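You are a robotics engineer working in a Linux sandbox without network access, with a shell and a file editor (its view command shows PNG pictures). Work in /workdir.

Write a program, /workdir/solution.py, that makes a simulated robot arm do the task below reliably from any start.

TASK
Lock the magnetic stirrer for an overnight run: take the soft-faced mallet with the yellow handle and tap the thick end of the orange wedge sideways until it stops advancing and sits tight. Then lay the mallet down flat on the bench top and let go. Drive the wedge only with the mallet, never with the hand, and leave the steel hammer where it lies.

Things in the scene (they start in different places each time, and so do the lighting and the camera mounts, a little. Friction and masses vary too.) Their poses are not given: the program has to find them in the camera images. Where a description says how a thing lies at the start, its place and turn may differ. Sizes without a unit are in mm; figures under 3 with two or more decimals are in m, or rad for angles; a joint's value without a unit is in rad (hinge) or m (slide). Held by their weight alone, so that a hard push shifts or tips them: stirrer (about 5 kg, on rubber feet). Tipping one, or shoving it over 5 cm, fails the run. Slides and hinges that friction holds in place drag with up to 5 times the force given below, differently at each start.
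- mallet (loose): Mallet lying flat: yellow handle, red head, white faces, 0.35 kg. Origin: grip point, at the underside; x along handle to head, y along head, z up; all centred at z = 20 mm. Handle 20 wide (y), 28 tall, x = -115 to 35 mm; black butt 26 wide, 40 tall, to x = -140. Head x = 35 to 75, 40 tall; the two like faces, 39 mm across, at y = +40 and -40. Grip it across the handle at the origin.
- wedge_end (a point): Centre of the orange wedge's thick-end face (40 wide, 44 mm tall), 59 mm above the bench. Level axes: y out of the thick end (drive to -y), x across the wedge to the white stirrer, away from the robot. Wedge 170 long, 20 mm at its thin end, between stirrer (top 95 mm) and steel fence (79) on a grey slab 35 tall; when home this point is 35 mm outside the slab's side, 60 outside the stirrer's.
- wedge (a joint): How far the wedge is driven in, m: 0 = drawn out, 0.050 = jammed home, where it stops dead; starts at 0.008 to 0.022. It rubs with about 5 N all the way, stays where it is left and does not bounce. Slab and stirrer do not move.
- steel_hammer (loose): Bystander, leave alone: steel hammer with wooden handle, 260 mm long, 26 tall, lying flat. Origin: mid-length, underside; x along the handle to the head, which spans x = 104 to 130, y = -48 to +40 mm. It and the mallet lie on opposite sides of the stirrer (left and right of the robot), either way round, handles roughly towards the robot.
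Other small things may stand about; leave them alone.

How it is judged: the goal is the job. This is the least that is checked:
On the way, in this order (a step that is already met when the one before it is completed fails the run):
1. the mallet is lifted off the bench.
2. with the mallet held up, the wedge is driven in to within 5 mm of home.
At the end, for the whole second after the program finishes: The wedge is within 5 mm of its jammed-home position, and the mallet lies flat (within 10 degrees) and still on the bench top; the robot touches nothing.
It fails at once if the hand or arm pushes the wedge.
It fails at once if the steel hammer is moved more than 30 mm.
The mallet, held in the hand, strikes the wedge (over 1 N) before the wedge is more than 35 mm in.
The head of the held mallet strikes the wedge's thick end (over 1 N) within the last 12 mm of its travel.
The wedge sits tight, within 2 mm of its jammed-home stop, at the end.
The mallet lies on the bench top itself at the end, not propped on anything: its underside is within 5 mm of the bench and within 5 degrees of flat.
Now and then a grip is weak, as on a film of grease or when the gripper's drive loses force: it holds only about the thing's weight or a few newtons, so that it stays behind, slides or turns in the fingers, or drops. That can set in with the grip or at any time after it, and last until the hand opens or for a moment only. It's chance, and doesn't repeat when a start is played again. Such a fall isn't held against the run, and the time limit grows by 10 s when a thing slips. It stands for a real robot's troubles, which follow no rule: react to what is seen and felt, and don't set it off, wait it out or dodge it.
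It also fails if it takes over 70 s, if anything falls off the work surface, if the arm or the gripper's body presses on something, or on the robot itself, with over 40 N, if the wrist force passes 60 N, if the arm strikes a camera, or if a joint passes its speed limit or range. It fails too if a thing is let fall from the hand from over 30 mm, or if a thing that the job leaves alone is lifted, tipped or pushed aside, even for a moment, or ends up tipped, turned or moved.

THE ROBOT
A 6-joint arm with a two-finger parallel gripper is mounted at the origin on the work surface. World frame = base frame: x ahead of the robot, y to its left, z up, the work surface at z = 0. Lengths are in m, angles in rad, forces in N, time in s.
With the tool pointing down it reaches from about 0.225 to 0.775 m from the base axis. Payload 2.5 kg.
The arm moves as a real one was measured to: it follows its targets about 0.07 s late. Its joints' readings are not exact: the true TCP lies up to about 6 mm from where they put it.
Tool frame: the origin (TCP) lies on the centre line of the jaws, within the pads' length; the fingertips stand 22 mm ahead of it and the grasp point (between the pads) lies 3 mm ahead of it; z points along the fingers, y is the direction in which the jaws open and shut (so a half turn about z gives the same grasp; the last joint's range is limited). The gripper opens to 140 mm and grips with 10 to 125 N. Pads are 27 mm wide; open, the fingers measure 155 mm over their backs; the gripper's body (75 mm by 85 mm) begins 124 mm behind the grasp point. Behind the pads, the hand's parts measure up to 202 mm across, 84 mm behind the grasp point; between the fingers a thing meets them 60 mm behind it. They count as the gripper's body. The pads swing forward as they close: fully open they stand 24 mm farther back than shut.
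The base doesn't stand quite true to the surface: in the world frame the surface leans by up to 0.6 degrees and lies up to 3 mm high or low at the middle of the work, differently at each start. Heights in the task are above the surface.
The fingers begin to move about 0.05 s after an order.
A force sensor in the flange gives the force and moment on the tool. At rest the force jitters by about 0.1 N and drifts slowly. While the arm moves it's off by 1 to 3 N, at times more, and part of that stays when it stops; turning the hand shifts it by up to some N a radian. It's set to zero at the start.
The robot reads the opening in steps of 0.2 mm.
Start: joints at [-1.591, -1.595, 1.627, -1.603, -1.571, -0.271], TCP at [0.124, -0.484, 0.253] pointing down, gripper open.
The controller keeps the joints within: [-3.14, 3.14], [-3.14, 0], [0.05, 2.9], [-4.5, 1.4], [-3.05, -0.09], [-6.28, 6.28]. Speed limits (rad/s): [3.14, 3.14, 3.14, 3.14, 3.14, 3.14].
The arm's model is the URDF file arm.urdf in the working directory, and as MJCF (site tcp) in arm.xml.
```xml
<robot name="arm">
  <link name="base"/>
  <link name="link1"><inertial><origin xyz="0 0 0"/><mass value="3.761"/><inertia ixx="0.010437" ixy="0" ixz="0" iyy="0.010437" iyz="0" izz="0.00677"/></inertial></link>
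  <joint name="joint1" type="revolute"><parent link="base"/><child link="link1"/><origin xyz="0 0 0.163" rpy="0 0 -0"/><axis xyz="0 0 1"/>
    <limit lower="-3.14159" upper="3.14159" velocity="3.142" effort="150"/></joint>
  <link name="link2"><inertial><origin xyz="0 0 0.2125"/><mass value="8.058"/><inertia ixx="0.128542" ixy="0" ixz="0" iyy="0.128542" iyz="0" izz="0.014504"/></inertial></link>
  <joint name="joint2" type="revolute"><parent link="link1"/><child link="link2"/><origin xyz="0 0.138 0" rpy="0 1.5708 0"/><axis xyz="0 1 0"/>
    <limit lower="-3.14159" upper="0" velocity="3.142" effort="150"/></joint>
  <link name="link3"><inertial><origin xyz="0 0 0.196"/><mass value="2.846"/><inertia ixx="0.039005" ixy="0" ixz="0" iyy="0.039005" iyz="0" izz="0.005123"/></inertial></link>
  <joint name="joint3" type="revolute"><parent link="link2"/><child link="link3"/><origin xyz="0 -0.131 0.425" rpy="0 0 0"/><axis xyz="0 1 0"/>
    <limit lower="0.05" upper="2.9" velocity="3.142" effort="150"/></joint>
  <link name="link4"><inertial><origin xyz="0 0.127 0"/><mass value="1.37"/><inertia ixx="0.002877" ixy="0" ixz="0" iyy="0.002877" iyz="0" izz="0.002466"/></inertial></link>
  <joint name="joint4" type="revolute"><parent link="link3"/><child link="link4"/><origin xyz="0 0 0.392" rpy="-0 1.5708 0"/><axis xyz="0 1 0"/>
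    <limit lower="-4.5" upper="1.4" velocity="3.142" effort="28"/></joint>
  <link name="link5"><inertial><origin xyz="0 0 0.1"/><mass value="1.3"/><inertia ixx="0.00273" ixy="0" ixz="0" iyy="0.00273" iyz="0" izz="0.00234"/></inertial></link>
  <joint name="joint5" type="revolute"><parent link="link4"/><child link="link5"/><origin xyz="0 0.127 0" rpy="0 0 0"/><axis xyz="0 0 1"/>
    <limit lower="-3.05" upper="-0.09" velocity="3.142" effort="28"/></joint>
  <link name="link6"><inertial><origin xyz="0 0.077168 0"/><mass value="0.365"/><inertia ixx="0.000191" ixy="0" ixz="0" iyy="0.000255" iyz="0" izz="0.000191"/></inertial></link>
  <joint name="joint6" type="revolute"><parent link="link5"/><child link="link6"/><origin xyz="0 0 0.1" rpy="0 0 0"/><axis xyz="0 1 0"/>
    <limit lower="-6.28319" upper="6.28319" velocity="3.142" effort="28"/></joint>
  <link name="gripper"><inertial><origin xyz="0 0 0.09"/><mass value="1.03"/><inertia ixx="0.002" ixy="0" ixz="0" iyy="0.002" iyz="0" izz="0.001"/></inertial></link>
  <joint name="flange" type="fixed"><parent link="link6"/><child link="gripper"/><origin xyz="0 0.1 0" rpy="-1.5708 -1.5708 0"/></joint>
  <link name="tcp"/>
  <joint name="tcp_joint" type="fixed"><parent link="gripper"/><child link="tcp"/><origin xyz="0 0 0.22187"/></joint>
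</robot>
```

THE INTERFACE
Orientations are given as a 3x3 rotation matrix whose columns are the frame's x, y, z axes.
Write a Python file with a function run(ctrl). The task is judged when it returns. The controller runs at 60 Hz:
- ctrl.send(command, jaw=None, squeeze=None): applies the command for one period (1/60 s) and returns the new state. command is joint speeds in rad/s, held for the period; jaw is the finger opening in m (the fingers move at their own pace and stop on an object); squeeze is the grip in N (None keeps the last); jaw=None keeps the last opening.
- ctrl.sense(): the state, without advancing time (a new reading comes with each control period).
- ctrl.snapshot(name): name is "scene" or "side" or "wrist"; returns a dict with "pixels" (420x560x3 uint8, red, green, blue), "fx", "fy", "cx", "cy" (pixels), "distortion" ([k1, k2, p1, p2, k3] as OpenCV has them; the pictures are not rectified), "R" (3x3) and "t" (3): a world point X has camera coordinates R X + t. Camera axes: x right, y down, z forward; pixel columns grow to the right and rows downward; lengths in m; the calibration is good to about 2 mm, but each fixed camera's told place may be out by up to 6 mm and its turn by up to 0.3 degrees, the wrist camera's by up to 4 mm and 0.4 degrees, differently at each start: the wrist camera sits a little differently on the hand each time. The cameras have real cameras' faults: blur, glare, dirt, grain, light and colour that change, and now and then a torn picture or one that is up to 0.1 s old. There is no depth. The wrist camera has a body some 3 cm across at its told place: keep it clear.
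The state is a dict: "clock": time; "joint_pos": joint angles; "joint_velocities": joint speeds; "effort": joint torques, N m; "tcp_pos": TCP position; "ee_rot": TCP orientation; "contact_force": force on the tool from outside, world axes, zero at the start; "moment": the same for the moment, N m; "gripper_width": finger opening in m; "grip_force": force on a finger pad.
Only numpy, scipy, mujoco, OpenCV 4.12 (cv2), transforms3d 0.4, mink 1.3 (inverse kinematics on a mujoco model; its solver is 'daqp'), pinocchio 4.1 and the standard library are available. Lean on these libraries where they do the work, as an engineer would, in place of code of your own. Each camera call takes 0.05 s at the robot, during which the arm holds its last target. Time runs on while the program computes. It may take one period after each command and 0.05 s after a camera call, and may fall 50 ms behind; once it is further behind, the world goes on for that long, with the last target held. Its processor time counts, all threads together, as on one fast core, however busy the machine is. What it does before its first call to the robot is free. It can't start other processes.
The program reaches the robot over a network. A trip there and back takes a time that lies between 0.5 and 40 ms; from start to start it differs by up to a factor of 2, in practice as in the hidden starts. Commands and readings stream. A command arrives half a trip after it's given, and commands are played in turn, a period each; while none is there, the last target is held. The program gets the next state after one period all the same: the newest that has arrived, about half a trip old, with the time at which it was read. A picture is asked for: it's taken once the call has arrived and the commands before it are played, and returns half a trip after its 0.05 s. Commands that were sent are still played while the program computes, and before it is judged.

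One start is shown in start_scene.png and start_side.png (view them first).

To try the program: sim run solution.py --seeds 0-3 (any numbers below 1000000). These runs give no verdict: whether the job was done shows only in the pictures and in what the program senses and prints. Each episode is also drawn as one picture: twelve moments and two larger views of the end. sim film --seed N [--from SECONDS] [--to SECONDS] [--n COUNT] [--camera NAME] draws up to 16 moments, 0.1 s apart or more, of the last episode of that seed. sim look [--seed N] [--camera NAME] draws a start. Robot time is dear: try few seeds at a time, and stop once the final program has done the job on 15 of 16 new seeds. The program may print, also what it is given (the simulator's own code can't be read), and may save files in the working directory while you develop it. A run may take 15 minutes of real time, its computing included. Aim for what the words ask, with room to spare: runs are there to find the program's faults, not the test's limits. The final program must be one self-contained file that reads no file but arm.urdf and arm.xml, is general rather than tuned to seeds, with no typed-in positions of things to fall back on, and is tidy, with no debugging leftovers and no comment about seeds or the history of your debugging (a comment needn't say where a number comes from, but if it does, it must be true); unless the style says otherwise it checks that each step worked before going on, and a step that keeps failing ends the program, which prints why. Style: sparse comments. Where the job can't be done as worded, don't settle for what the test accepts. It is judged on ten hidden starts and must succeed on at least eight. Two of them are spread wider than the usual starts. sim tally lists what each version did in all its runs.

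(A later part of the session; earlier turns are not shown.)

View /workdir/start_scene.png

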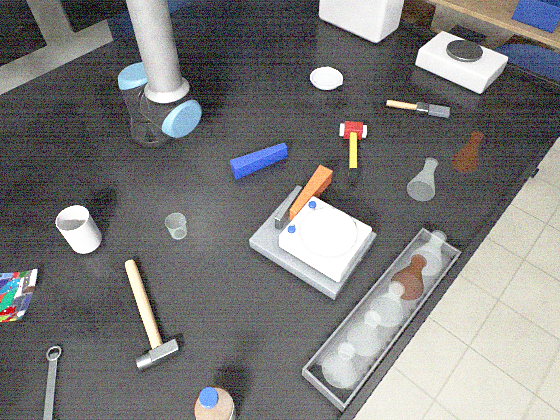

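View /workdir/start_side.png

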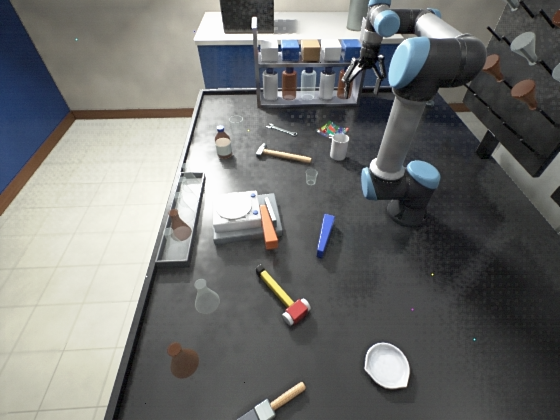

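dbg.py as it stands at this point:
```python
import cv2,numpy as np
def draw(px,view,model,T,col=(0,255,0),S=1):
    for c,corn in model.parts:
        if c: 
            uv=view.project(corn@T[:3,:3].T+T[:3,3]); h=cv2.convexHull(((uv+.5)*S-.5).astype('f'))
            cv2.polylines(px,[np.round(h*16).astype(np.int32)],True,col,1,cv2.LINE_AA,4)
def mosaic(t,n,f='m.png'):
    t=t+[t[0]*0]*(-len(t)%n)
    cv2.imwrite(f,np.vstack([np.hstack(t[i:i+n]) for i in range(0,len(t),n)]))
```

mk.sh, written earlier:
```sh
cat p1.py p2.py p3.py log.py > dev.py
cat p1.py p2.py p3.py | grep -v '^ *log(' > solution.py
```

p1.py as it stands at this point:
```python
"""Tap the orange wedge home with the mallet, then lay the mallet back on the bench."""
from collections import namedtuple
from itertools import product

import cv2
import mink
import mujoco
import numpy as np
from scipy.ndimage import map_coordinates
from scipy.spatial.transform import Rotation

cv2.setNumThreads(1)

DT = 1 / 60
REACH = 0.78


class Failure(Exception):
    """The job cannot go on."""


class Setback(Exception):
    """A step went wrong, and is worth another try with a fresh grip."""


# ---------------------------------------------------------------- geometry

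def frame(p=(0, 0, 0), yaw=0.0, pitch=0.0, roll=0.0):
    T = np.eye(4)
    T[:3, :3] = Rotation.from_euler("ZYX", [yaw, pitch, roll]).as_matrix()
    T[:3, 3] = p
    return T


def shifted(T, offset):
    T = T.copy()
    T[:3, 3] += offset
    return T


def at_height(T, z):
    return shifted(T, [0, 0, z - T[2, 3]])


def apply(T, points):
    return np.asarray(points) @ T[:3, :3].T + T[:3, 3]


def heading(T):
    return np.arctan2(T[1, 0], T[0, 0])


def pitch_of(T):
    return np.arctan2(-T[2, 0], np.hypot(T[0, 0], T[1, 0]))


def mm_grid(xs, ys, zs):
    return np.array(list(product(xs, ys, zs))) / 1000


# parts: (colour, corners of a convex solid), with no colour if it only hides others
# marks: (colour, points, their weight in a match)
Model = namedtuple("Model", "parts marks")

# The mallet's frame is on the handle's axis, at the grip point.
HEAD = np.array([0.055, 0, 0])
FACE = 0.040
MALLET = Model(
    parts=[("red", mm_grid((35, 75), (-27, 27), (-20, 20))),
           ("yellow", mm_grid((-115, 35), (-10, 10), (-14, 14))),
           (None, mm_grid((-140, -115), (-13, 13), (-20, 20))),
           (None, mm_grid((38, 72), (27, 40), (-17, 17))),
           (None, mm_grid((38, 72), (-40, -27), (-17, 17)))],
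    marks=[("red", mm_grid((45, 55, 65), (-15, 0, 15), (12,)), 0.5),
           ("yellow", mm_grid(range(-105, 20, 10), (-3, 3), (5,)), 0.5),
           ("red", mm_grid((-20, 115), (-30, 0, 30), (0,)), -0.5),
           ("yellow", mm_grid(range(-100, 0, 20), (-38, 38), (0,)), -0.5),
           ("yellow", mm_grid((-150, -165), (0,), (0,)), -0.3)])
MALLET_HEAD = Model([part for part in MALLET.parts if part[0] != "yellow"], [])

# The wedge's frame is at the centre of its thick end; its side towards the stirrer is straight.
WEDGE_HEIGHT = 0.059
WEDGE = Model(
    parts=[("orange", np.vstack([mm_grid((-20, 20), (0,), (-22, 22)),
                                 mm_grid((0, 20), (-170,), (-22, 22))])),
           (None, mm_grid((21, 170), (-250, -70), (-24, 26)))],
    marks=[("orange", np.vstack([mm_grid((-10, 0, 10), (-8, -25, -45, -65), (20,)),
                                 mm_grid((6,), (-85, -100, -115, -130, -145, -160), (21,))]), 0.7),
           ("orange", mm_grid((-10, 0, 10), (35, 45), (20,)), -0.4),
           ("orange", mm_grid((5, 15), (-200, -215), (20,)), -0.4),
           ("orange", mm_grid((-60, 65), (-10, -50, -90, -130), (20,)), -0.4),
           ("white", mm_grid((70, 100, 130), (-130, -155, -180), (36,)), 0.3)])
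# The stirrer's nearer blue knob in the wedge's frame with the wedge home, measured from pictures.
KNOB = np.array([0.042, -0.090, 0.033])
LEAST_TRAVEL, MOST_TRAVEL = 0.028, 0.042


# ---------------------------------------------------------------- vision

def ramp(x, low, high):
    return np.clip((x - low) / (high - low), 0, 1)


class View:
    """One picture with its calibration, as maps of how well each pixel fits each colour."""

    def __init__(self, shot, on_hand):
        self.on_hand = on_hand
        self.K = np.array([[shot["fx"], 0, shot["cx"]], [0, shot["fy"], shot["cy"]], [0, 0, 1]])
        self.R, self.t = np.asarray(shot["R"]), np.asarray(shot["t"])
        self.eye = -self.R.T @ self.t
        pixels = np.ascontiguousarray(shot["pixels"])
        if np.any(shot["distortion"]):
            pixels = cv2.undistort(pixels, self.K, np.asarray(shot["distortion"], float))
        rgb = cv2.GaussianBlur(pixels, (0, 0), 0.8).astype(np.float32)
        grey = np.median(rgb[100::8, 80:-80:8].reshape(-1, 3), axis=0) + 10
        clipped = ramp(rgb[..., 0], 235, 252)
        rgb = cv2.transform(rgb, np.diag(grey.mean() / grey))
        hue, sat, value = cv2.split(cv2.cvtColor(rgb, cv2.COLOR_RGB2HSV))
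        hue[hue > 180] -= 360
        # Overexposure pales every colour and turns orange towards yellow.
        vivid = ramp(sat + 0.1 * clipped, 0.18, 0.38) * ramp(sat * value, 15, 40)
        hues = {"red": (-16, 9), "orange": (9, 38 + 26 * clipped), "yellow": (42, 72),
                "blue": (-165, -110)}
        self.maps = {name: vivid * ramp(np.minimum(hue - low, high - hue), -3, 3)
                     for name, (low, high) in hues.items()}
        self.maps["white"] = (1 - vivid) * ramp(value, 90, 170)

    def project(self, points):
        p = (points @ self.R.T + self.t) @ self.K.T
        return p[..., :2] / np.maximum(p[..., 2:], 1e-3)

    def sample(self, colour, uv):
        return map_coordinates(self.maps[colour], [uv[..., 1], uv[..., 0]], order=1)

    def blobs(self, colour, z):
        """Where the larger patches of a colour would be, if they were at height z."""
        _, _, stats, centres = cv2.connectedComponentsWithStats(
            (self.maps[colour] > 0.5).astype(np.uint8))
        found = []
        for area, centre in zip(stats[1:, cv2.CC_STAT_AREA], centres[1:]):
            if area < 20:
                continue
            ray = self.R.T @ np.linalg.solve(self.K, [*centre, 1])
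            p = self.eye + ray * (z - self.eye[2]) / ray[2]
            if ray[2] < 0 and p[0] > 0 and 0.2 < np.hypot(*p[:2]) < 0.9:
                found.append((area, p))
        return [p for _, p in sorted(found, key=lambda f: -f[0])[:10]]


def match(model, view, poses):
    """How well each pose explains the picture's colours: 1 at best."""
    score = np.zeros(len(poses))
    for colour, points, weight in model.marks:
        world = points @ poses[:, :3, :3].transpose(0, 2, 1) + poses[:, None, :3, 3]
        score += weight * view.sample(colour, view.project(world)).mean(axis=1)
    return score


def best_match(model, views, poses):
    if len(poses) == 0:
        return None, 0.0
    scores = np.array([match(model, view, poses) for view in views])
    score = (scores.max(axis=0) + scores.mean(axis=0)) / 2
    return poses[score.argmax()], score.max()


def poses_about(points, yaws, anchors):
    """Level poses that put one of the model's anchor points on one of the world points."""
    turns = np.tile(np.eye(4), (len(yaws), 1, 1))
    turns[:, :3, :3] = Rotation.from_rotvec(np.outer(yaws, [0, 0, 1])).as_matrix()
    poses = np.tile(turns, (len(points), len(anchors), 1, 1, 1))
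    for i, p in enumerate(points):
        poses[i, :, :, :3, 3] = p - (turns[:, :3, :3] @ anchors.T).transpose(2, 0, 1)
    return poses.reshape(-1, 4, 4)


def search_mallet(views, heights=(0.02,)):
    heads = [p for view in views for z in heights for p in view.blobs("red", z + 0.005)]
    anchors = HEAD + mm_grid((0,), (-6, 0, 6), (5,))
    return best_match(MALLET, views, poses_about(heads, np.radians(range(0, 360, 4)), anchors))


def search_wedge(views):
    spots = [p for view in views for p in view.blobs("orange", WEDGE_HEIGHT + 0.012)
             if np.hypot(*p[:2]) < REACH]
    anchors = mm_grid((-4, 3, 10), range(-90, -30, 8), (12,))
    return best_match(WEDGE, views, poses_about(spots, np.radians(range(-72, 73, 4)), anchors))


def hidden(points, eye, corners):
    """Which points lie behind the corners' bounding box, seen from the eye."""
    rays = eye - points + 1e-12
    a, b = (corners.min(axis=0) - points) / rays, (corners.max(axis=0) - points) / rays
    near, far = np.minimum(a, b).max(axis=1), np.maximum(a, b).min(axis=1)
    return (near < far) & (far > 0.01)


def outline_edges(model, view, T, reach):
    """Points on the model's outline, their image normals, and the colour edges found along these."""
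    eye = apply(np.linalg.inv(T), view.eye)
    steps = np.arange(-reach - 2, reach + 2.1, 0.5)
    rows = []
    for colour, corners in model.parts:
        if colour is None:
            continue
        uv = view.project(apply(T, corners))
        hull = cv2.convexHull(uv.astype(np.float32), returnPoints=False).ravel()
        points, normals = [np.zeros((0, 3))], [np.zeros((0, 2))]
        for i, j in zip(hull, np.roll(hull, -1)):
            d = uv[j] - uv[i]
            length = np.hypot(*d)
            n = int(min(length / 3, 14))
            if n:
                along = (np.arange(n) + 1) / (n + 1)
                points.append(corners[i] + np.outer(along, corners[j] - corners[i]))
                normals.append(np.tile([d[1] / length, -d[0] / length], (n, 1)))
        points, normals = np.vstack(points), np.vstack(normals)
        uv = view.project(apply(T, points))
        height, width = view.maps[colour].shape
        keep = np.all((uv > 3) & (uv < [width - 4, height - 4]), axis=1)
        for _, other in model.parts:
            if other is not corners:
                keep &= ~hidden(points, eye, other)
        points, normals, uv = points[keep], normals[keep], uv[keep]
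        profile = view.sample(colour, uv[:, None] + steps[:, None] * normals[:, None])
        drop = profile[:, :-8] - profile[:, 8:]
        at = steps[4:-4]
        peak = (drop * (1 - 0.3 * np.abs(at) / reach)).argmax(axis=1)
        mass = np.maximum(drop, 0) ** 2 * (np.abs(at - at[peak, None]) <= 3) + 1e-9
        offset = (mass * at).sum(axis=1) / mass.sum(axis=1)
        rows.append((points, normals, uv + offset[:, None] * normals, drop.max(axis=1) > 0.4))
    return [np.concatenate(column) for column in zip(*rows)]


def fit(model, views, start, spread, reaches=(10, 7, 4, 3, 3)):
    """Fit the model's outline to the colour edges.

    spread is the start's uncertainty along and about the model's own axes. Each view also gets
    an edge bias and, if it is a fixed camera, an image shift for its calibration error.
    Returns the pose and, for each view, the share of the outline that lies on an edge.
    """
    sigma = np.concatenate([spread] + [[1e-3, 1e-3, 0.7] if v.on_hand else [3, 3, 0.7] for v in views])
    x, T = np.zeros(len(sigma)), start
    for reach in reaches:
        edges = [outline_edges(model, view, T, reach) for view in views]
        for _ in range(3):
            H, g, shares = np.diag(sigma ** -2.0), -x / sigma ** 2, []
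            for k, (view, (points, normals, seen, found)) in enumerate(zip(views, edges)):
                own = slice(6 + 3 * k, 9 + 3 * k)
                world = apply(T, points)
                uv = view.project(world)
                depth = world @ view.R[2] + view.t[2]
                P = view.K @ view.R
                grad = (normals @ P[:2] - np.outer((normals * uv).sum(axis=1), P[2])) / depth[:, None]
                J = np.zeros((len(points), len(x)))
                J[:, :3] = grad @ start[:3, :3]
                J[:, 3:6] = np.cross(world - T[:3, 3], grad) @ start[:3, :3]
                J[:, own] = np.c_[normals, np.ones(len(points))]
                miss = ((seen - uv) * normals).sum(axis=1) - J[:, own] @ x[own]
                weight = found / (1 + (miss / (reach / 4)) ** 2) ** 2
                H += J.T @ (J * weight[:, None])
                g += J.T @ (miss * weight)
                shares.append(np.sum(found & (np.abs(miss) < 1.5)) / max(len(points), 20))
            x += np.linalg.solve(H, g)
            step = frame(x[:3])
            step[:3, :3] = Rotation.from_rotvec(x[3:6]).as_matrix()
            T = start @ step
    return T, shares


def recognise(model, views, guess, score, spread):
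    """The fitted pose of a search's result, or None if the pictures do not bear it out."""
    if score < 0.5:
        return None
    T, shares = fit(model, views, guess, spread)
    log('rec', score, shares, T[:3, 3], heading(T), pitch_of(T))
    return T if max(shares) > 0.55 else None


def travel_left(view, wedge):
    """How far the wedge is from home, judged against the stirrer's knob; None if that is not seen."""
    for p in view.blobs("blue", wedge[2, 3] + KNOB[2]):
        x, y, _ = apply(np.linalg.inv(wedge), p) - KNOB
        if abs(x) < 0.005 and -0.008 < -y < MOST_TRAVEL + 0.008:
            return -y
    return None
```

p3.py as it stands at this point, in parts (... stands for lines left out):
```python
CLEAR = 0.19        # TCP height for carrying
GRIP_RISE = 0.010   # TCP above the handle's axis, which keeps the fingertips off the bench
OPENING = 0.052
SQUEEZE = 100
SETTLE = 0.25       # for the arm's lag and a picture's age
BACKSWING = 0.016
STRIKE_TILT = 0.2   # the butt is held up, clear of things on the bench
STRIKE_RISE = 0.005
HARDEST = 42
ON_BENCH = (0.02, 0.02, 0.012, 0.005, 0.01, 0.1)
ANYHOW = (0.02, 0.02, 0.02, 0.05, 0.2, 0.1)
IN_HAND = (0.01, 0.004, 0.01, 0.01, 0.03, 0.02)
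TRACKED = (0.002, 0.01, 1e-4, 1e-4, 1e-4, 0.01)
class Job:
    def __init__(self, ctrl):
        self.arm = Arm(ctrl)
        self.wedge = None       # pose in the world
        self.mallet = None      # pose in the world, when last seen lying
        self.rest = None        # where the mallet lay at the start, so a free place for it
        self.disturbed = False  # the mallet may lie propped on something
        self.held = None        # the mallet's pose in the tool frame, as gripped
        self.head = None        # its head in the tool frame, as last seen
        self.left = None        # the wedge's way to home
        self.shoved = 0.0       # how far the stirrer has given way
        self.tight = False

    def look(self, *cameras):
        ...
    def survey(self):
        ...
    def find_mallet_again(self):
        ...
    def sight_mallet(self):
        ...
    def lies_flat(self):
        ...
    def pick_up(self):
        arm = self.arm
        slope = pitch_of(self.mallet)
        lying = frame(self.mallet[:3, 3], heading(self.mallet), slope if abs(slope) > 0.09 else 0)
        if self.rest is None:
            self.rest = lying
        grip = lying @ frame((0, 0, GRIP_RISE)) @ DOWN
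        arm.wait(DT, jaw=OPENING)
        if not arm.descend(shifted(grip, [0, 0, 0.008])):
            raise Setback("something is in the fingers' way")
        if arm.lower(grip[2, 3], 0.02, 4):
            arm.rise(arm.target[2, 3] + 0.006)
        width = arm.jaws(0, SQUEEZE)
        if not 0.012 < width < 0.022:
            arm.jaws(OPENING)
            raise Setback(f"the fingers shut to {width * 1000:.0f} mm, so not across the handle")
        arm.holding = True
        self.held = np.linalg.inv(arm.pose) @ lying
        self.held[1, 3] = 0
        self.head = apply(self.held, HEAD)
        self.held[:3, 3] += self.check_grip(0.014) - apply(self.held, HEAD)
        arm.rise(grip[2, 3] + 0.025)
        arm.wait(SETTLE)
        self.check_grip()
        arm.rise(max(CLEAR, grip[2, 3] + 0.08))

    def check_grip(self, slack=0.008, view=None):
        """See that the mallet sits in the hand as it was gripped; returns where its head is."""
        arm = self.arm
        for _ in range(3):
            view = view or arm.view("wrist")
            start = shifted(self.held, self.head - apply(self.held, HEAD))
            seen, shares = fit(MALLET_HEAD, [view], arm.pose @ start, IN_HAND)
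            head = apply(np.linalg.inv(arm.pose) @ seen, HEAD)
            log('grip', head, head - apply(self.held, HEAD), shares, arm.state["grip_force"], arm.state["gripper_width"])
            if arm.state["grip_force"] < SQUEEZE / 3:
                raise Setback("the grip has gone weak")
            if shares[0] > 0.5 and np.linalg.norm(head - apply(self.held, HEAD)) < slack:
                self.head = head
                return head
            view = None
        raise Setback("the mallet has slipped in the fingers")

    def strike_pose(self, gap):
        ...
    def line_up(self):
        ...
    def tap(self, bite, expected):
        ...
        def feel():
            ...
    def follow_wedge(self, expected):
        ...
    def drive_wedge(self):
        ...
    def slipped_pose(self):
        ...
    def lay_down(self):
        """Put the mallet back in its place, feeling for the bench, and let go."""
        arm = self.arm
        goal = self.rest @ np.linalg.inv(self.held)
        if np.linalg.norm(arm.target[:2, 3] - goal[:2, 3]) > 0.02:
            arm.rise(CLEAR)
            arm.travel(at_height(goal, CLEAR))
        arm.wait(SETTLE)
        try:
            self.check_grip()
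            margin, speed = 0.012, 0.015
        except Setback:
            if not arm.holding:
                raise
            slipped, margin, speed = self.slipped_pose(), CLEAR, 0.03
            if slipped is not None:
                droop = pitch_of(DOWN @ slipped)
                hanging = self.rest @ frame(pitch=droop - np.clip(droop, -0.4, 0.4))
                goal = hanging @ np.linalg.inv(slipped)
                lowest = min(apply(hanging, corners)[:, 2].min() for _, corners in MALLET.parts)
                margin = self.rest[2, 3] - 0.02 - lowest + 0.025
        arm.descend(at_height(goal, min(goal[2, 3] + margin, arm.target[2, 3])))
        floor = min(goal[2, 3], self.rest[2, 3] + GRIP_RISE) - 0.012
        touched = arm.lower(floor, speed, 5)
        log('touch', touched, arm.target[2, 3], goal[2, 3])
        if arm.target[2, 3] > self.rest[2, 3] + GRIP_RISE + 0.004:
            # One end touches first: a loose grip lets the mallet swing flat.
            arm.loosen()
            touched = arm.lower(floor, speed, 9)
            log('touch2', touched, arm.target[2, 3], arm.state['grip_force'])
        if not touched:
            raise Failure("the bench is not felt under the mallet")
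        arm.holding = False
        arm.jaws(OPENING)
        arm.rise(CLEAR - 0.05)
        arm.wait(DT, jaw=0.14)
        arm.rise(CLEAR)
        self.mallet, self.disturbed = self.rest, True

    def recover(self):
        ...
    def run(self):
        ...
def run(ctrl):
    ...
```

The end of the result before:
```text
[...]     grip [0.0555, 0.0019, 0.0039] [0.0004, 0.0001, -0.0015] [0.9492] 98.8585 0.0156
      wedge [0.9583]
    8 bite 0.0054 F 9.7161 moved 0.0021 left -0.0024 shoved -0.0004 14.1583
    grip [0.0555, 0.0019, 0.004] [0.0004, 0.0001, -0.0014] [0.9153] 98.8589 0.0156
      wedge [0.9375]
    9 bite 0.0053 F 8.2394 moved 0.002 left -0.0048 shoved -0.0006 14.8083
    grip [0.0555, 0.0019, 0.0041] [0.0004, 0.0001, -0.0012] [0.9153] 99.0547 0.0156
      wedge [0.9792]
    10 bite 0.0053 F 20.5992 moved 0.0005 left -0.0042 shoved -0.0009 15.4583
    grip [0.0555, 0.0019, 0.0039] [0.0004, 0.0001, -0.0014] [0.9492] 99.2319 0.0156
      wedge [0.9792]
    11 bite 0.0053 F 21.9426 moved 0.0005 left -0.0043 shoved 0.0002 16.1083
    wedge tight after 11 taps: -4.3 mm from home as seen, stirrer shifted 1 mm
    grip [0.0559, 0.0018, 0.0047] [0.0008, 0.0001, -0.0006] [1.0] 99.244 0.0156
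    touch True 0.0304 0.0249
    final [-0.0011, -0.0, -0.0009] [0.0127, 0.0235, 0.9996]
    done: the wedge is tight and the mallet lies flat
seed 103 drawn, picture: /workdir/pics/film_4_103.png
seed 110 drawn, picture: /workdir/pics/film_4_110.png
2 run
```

```bash
cd /workdir; cat > t5.py <<'E'
from p1 import *; from dbg import *; import pickle,glob,sys
S,I=pickle.load(open(sorted(glob.glob('d/log*'))[int(sys.argv[1])],'rb'))
print([(i,x[0],round(x[2]['clock'],1)) for i,x in enumerate(I)])
ids=eval(sys.argv[2])
mosaic([I[i][1]['pixels'][:,:,::-1] for i in ids],3)
E
python t5.py -1 '(2,3,6,7,12,18)'
```

View /workdir/m.png

View /workdir/pics/film_4_103.png

```text
[(0, 'scene', 0.1), (1, 'side', 0.1), (2, 'wrist', 1.9), (3, 'wrist', 3.3), (4, 'wrist', 5.3), (5, 'wrist', 5.9), (6, 'wrist', 7.7), (7, 'wrist', 8.8), (8, 'wrist', 9.6), (9, 'wrist', 10.3), (10, 'wrist', 10.9), (11, 'wrist', 11.6), (12, 'wrist', 12.2), (13, 'wrist', 12.9), (14, 'wrist', 13.5), (15, 'wrist', 14.2), (16, 'wrist', 14.8), (17, 'wrist', 15.5), (18, 'wrist', 16.1), (19, 'wrist', 17.8), (20, 'wrist', 21.5), (21, 'scene', 21.6), (22, 'side', 21.7)]
```

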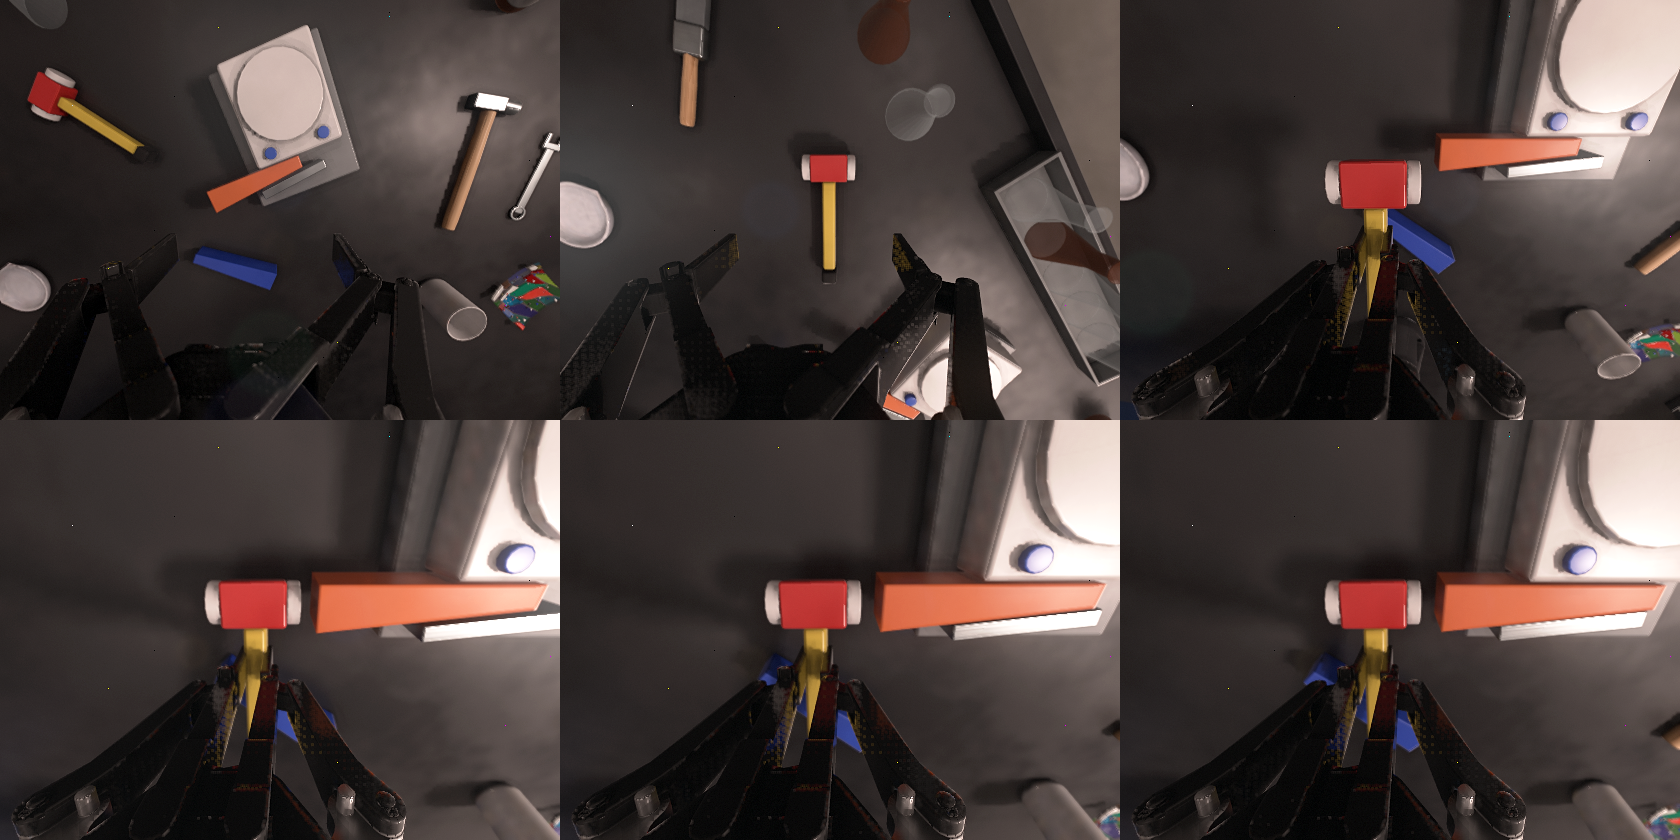

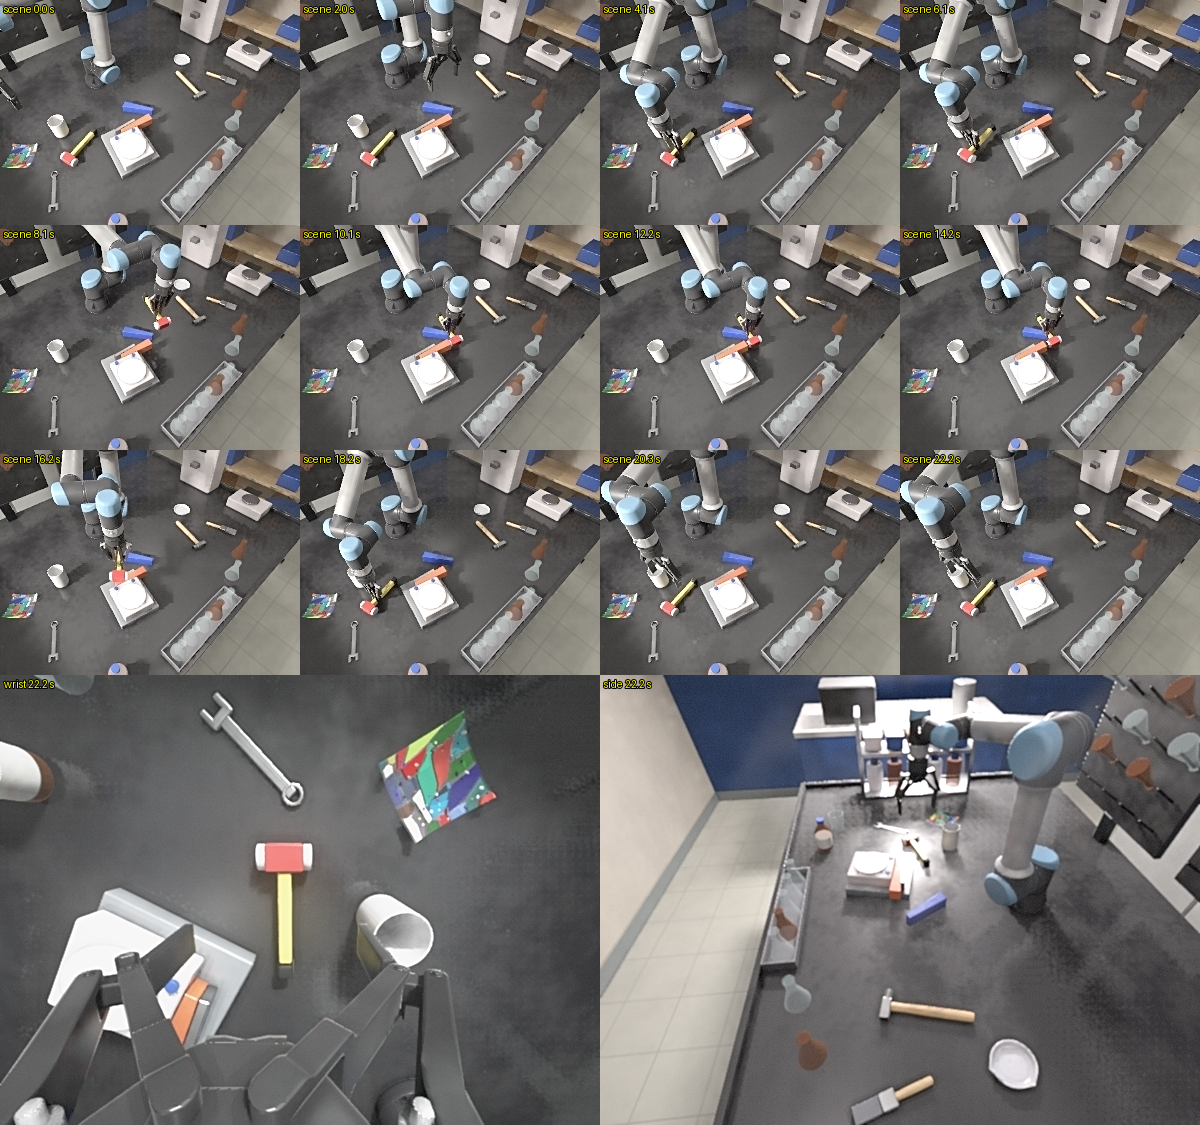

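```bash
cd /workdir; cat > t6.py <<'E'
from p1 import *; from dbg import *; import pickle,glob
np.set_printoptions(precision=4,suppress=True,linewidth=200)
t=[]
for f,W0,ia,ib,il,adv in zip(sorted(glob.glob('d/log*')),[frame((.58,.155,.056),-.29),frame((.4913,.0006,.05),-.2315),frame((.4445,.095,.0554),.37)],(7,6,6),(8,7,7),(22,16,18),(.034,.033,.039)):
    S,I=pickle.load(open(f,'rb')); V={i:View(I[i][1],1) for i in (2,ia,ib,il)}
    for ids in ([2],[ia],[ib],[ia,ib],[il]):
        W,q=fit(WEDGE,[V[i] for i in ids],W0@frame((0,-adv*(ids==[il]),0)),[.02,.02,.012,.005,.01,.1]); print(ids,W[:3,3],round(heading(W),3),round(pitch_of(W),3),round(W[2,1],3),np.round(q,2),[travel_left(V[i],W) for i in ids])
        if ids in([ia],[il]):
            i=ids[0]; px=cv2.resize(I[i][1]['pixels'][:,:,::-1],None,fx=2,fy=2,interpolation=2); draw(px,V[i],WEDGE,W,S=2); t.append(px[180:480,560:])
            t.append(cv2.resize((np.dstack([V[i].maps[k] for k in('blue','orange','red')])*255).astype('u1'),None,fx=2,fy=2)[180:480,560:])
mosaic(t,4)
E
python t6.py
```

View /workdir/m.png

```text
[2] [0.5804 0.1562 0.0509] -0.284 0.0 0.0 [1.] [np.float64(0.0347916814367748)]
[7] [0.5815 0.1542 0.054 ] -0.302 0.0 -0.0 [1.] [np.float64(0.03178434503926092)]
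[8] [0.5799 0.1557 0.0538] -0.289 0.001 0.0 [0.67] [np.float64(0.03352008695983108)]
[7, 8] [0.5803 0.155  0.053 ] -0.293 -0.001 0.001 [1.   0.62] [np.float64(0.03312389623156689), np.float64(0.03353900683668995)]
[22] [0.5701 0.1234 0.0537] -0.283 -0.0 -0.0 [0.79] [np.float64(-0.0005093285111281987)]
[2] [0.4922 0.0015 0.0528] -0.231 -0.001 -0.0 [1.] [np.float64(0.02994610959870997)]
[6] [0.4923 0.0005 0.0514] -0.238 -0.0 0.0 [1.] [np.float64(0.028997711241204177)]
[7] [0.4911 0.0008 0.0498] -0.229 -0.001 0.0 [0.9] [np.float64(0.029516278842635038)]
[6, 7] [0.4913 0.0006 0.0496] -0.232 -0.0 0.001 [1.   0.94] [np.float64(0.030122622976514454), np.float64(0.029281602298359105)]
[16] [ 0.4833 -0.0307  0.0512] -0.21 0.0 0.0 [1.] [np.float64(0.0004603435653591226)]
[2] [0.4428 0.0967 0.0592] 0.375 -0.0 0.0 [1.] [np.float64(0.03878558593450046)]
[6] [0.4449 0.0906 0.0492] 0.373 -0.001 0.0 [0.97] [np.float64(0.03497766743195803)]
[7] [0.4445 0.0952 0.0556] 0.369 -0.002 0.001 [0.96] [np.float64(0.03386293035698283)]
[6, 7] [0.4445 0.0949 0.0553] 0.37 -0.003 0.001 [0.86 0.96] [np.float64(0.03526442797031851), np.float64(0.03389421332968577)]
[18] [0.4579 0.0595 0.0568] 0.379 -0.0 0.0 [0.98] [np.float64(-0.004510173315284055)]
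```

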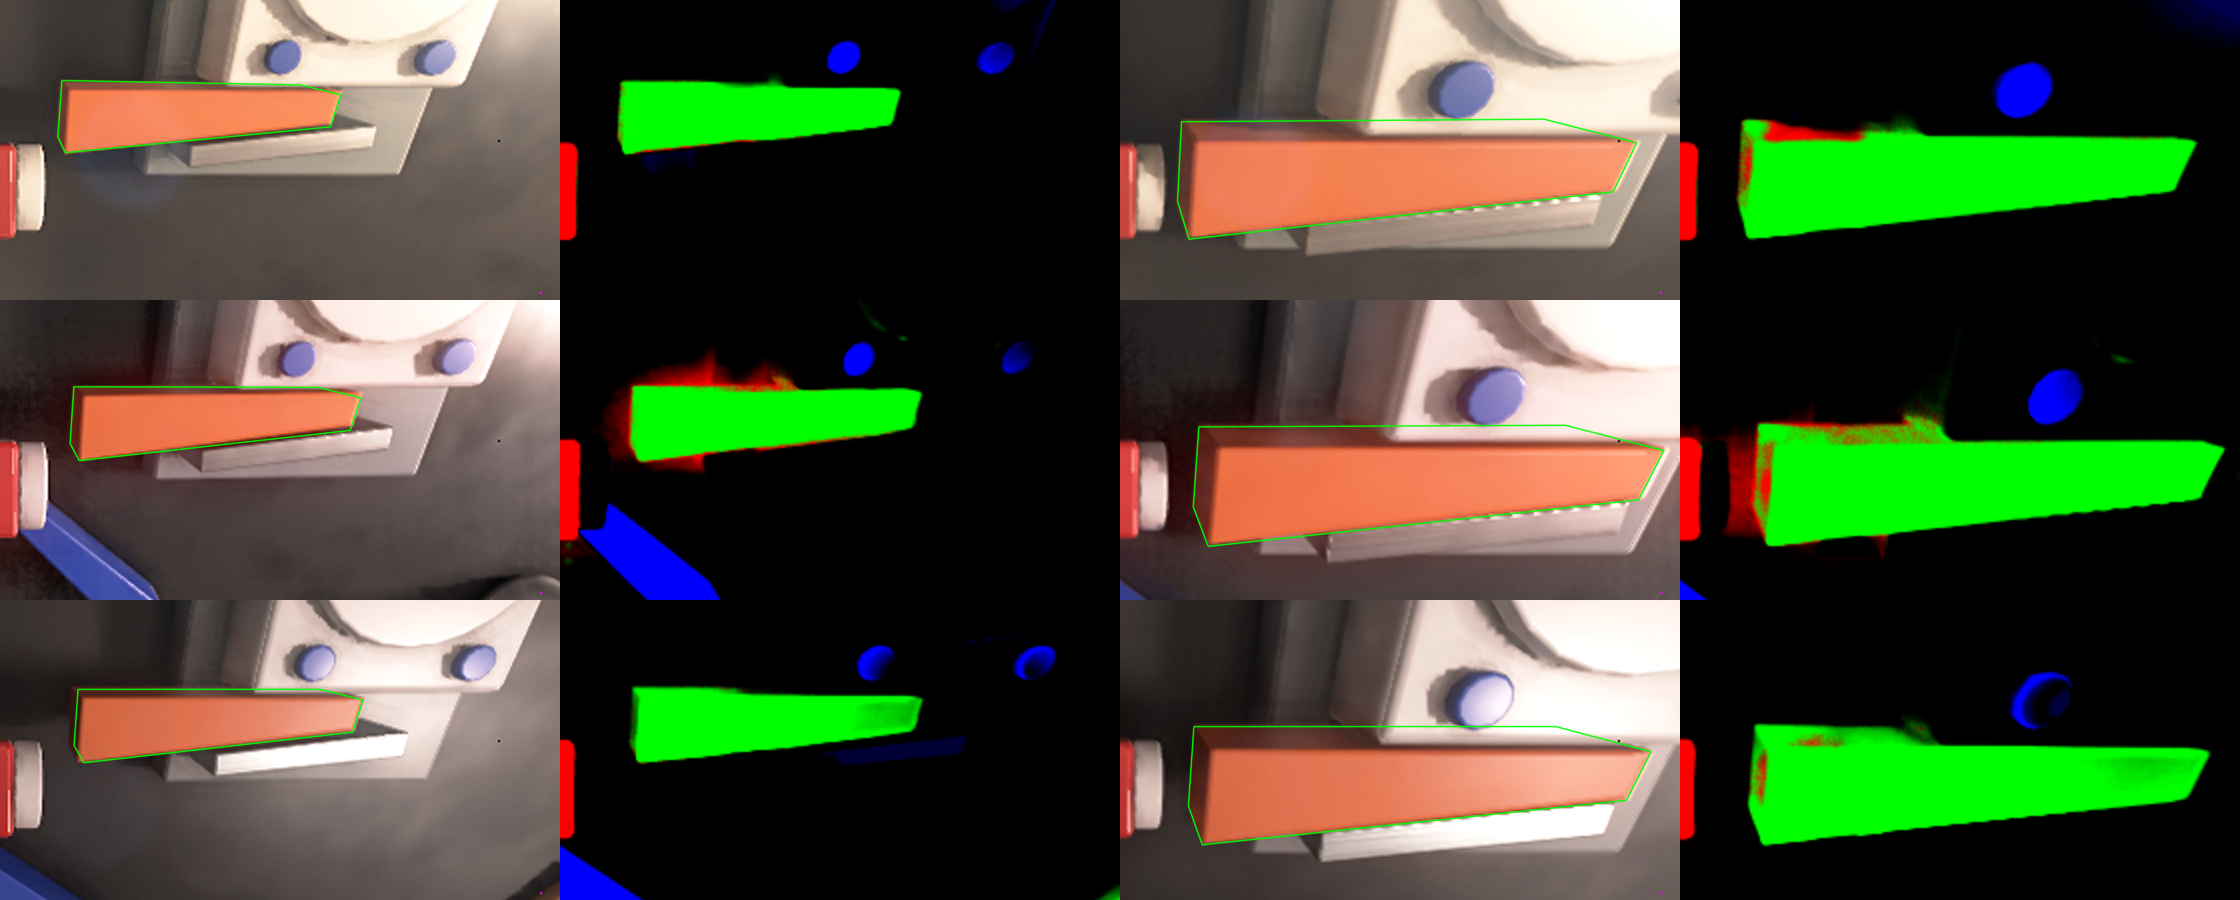

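```bash
cd /workdir; python - <<'E'
s=open('p1.py').read()
s=s.replace('(-27, 27)','(-28, 28)').replace('(27, 40)','(28, 40)').replace('(-40, -27)','(-40, -28)')
s=s.replace('''"orange": (9, 38 + 26 * clipped), "yellow": (42, 72),
                "blue": (-165, -110)}''','''"orange": (7, 38 + 26 * clipped), "yellow": (42, 72)}''')
s=s.replace('''ramp(value, 90, 170)
''','''ramp(value, 90, 170)
        self.maps["blue"] = (rgb[..., 2] - (rgb[..., 0] + rgb[..., 1]) / 2) / (value + 20)
''')
s=s[:s.index('def travel_left')]+'''def travel_left(view, wedge):
    """How far the wedge is from home, judged against the stirrer's knob; None if that is not seen."""
    across, along = np.arange(-16, 16.1, 0.5), np.arange(-18, 60.1, 0.5)
    patch = view.sample("blue", view.project(apply(wedge, KNOB + mm_grid(across, -along, (0,)))))
    patch = (patch - np.median(patch)).reshape(len(across), len(along))
    mask = patch > max(0.025, 0.25 * np.percentile(patch, 99))
    outlines, _ = cv2.findContours(mask.astype(np.uint8), cv2.RETR_EXTERNAL, cv2.CHAIN_APPROX_NONE)
    for outline in outlines:
        # Glare can hollow out the knob's colour, so go by its hull.
        hull = cv2.convexHull(outline)
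        (column, row), radius = cv2.minEnclosingCircle(hull)
        round_enough = cv2.contourArea(hull) > 0.75 * np.pi * radius ** 2
        if round_enough and 15 < radius < 23 and abs(across[0] + row / 2) < 5:
            moments = cv2.moments(hull)
            return (along[0] + moments["m10"] / moments["m00"] / 2) / 1000
    return None
'''
open('p1.py','w').write(s)
s=open('p3.py').read()
s=s.replace('''        self.head = None        # its head in the tool frame, as last seen
''','''        self.first_head = None  # its head in the tool frame, as seen when gripped
        self.head = None        # the same, as last seen
''')
s=s.replace('''        self.held[1, 3] = 0
        self.head = apply(self.held, HEAD)
        self.held[:3, 3] += self.check_grip(0.014) - apply(self.held, HEAD)
''','''        self.held[1, 3] = 0
        self.first_head = self.head = apply(self.held, HEAD)
        self.check_grip(0.014)
        self.first_head = self.head
''')
s=s.replace('slack=0.008','slack=0.01').replace('''as it was gripped; returns where its head is."""''','''much as it was gripped, and note where its head is."""''')
s=s.replace('''head - apply(self.held, HEAD), shares''','head - self.first_head, shares').replace('np.linalg.norm(head - apply(self.held, HEAD))','np.linalg.norm(head - self.first_head)').replace('''                return head
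''','''                return
''')
s=s.replace('''        goal = self.rest @ np.linalg.inv(self.held)
''','''        flat = goal = self.rest @ np.linalg.inv(self.held)
''').replace('''margin, speed = 0.012, 0.015''','''margin, speed = 0.01 + 1.5 * max(0, self.head[2] - self.first_head[2]), 0.015''')
s=s.replace('''min(goal[2, 3], self.rest[2, 3] + GRIP_RISE) - 0.012''','''min(goal[2, 3], flat[2, 3]) - 0.012''').replace('''> self.rest[2, 3] + GRIP_RISE + 0.004''','''> flat[2, 3] + 0.003''')
open('p3.py','w').write(s)
E
python t6.py; sh mk.sh;  sim run dev.py --seeds 119,122,104,101 | grep -v -e '^    grip' -e '  wedge \['
```

```text
[2] [0.5804 0.1563 0.0509] -0.284 0.0 0.0 [1.] [np.float64(0.03474219749296495)]
[7] [0.5815 0.1546 0.0544] -0.3 -0.0 0.0 [1.] [np.float64(0.031797201492537314)]
[8] [0.5798 0.1557 0.0538] -0.29 0.001 -0.0 [0.69] [None]
[7, 8] [0.5803 0.1552 0.0533] -0.294 0.0 0.001 [1.   0.67] [np.float64(0.03291941867656153), None]
[22] [0.57   0.1235 0.0538] -0.283 0.0 -0.0 [0.9] [np.float64(-0.001113451172119845)]
[2] [0.4923 0.0016 0.0524] -0.234 -0.002 0.0 [1.] [np.float64(0.030310796436644062)]
[6] [0.4924 0.0007 0.0513] -0.24 -0.001 0.0 [1.] [np.float64(0.028938934802571162)]
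[7] [0.4911 0.0005 0.0492] -0.234 -0.002 0.0 [1.] [np.float64(0.030372747309736808)]
[6, 7] [0.4916 0.0006 0.0496] -0.237 -0.002 0.001 [1. 1.] [np.float64(0.029754572385368362), np.float64(0.03005654526260227)]
[16] [ 0.4834 -0.0307  0.0511] -0.21 -0.0 0.0 [1.] [np.float64(0.00022302834878409073)]
[2] [0.4428 0.0967 0.0592] 0.374 -0.0 0.0 [1.] [np.float64(0.038685887896825394)]
[6] [0.4449 0.0908 0.0494] 0.373 -0.001 0.0 [1.] [None]
[7] [0.4443 0.0952 0.0556] 0.37 -0.003 0.0 [1.] [None]
[6, 7] [0.4443 0.095  0.0554] 0.371 -0.003 0.001 [0.89 1.  ] [None, None]
[18] [0.4578 0.0594 0.0568] 0.38 0.0 0.0 [0.98] [np.float64(-0.001177423389618511)]
seed 119: ran (24.09 s, 0.31 s of it while the program computed)
  peaks (forces smoothed over 0.04 s; joint_speed as a share of its limit): {'wrist_N': 19.48, 'joint_speed': 0.45}
  printed:
    rec 0.9043 [1.0, 0.5926, 0.9643] [0.5935, 0.0795, 0.0598] -0.1137 -0.001
    rec 0.9661 [0.9841, 1.0, 0.92] [0.5541, -0.4189, 0.0122] -0.8898 0.0014
    above [0.5921, 0.074, 0.0498] -0.1273 [0.9459] None
    beside [0.5943, 0.0796, 0.0563] -0.1248 [0.7297, 1.0] None None
    1 bite 0.007 F 7.3982 moved 0.003 left None shoved 0.0 9.7917
    2 bite 0.0091 F 12.7615 moved 0.0051 left None shoved 0.0 10.4417
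    3 bite 0.0097 F 14.3583 moved 0.0056 left None shoved 0.0 11.0917
    4 bite 0.01 F 12.8026 moved 0.0058 left None shoved 0.0 11.7417
    5 bite 0.0101 F 13.1693 moved 0.0059 left None shoved 0.0 12.3917
    6 bite 0.0102 F 13.1959 moved 0.0055 left None shoved 0.0 13.0417
    7 bite 0.0105 F 29.7269 moved 0.0059 left None shoved 0.0 13.6917
    8 bite 0.0076 F 25.8182 moved 0.0026 left None shoved 0.0 14.3333
    9 bite 0.0069 F 22.7311 moved 0.0019 left None shoved 0.0 14.9833
    10 bite 0.0069 F 22.4592 moved 0.0018 left None shoved 0.0 15.6333
    11 bite 0.0069 F 23.0718 moved 0.0018 left None shoved 0.0 16.2833
    12 bite 0.0069 F 22.404 moved 0.0017 left None shoved 0.0 16.9333
    wedge tight after 12 taps: -4.7 mm from home as seen, stirrer shifted 0 mm
    touch True 0.0254 0.0246
    final [-0.0016, -0.0022, 0.0026] [0.0079, -0.0259, 0.9996]
    done: the wedge is tight and the mallet lies flat
seed 122: ran (24.76 s, 0.23 s of it while the program computed)
  peaks (forces smoothed over 0.04 s; joint_speed as a share of its limit): {'wrist_N': 15.91, 'joint_speed': 0.75}
  printed:
    rec 0.8038 [1.0, 0.1071, 0.2692] [0.5655, -0.0037, 0.0548] -0.0424 0.0014
    rec 0.8956 [0.7021, 0.86, 0.8571] [0.4888, -0.4968, 0.0174] 1.8642 0.0006
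    above [0.5643, -0.0049, 0.0528] -0.0598 [0.7568] 0.0296
    beside [0.5654, -0.0039, 0.0533] -0.0654 [0.7297, 0.8478] 0.0302 None
    1 bite 0.007 F 8.2201 moved 0.0025 left None shoved 0.0 11.3917
    2 bite 0.0095 F 11.2394 moved 0.0048 left None shoved 0.0 12.0417
    3 bite 0.0103 F 11.3504 moved 0.0053 left 0.0179 shoved 0.0 12.6917
    4 bite 0.0108 F 11.6506 moved 0.0058 left 0.0123 shoved 0.0003 13.3417
    5 bite 0.011 F 11.6823 moved 0.0061 left 0.0063 shoved 0.0004 13.9917
    6 bite 0.0093 F 9.1362 moved 0.0041 left 0.0026 shoved 0.0005 14.6417
    7 bite 0.0071 F 12.6086 moved 0.0024 left 0.0002 shoved 0.0008 15.2917
    8 bite 0.0071 F 23.6442 moved 0.0009 left 0.0004 shoved 0.0009 15.95
    9 bite 0.0071 F 23.5617 moved 0.0005 left 0.0005 shoved 0.0019 16.6
    wedge tight after 9 taps: 0.5 mm from home as seen, stirrer shifted 3 mm
    touch True 0.0262 0.0254
    final [0.0001, 0.0011, 0.0025] [0.0007, 0.0456, 0.999]
    done: the wedge is tight and the mallet lies flat
seed 104: ran (27.85 s, 0.24 s of it while the program computed)
  peaks (forces smoothed over 0.04 s; joint_speed as a share of its limit): {'wrist_N': 16.26, 'joint_speed': 0.75}
  printed:
    rec 0.9052 [1.0, 1.0, 0.3548] [0.5772, 0.1502, 0.057] -0.4198 -0.0012
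    rec 0.9184 [0.8676, 0.9318, 0.6591] [0.5408, 0.3178, 0.0192] -2.9337 0.0009
    above [0.5775, 0.1473, 0.0511] -0.4165 [0.9459] None
    beside [0.5787, 0.1493, 0.0543] -0.4179 [0.8919, 1.0] None None
    1 bite 0.007 F 4.4004 moved 0.0057 left None shoved 0.0 12.1083
    2 bite 0.0072 F 6.142 moved 0.0059 left None shoved 0.0 12.7583
    3 bite 0.0072 F 5.1295 moved 0.0061 left None shoved 0.0 13.4083
    4 bite 0.0071 F 5.9397 moved 0.0061 left None shoved 0.0 14.05
    5 bite 0.007 F 5.6364 moved 0.0061 left None shoved 0.0 14.6917
    6 bite 0.007 F 5.5726 moved 0.0061 left None shoved 0.0 15.3417
    7 bite 0.0048 F 22.8111 moved 0.0019 left None shoved 0.0 15.9917
    8 bite 0.0043 F 22.8312 moved 0.0015 left None shoved 0.0 16.6333
    9 bite 0.0047 F 23.3836 moved 0.0014 left None shoved 0.0 17.275
    10 bite 0.0047 F 22.8527 moved 0.0016 left None shoved 0.0 17.925
    11 bite 0.0047 F 23.0292 moved 0.0021 left None shoved 0.0 18.575
    12 bite 0.0047 F 23.8974 moved 0.0019 left None shoved 0.0 19.2167
    wedge tight after 12 taps: -4.5 mm from home as seen, stirrer shifted 0 mm
    touch True 0.0244 0.0237
    final [-0.0004, -0.0003, 0.0012] [0.0033, 0.017, 0.9998]
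    done: the wedge is tight and the mallet lies flat
seed 101: ran (24.43 s, 0.33 s of it while the program computed)
  peaks (forces smoothed over 0.04 s; joint_speed as a share of its limit): {'wrist_N': 15.06, 'joint_speed': 0.45}
  printed:
    rec 0.9642 [1.0, 0.9643, 1.0] [0.5762, 0.0184, 0.0595] -0.0855 0.001
    rec 0.85 [0.6, 1.0, 0.8276] [0.5659, -0.3293, 0.0202] -0.1485 0.0006
    above [0.5766, 0.0164, 0.0538] -0.0895 [1.0] 0.0369
    beside [0.5767, 0.0165, 0.0536] -0.0936 [1.0, 1.0] 0.0369 None
    1 bite 0.007 F 8.4283 moved 0.0037 left None shoved 0.0 9.4917
    2 bite 0.0086 F 12.7008 moved 0.0052 left None shoved 0.0 10.1417
    3 bite 0.0092 F 13.6417 moved 0.0056 left None shoved 0.0 10.7917
    4 bite 0.0095 F 13.2411 moved 0.0059 left None shoved 0.0 11.4417
    5 bite 0.0095 F 12.9471 moved 0.0061 left None shoved 0.0 12.1
    6 bite 0.0094 F 12.6734 moved 0.0061 left None shoved 0.0 12.75
    7 bite 0.0055 F 9.8064 moved 0.0025 left None shoved 0.0 13.4
    8 bite 0.0051 F 9.4181 moved 0.0022 left None shoved 0.0 14.0583
    9 bite 0.0049 F 22.497 moved 0.0004 left None shoved 0.0 14.7083
    10 bite 0.0049 F 22.1795 moved 0.0004 left None shoved 0.0 15.3583
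    11 bite 0.0049 F 22.668 moved 0.0004 left None shoved 0.0 16.0083
    12 bite 0.0049 F 22.7067 moved 0.0004 left None shoved 0.0 16.6667
    13 bite 0.0049 F 21.7837 moved 0.0004 left None shoved 0.0 17.3167
    wedge tight after 13 taps: -2.5 mm from home as seen, stirrer shifted 0 mm
    touch True 0.0252 0.0247
    final [0.0001, -0.002, 0.0012] [-0.0028, -0.0285, 0.9996]
    done: the wedge is tight and the mallet lies flat
seed 101 drawn, picture: /workdir/pics/film_8_101.png
seed 104 drawn, picture: /workdir/pics/film_8_104.png
seed 119 drawn, picture: /workdir/pics/film_8_119.png
seed 122 drawn, picture: /workdir/pics/film_8_122.png
4 run
```

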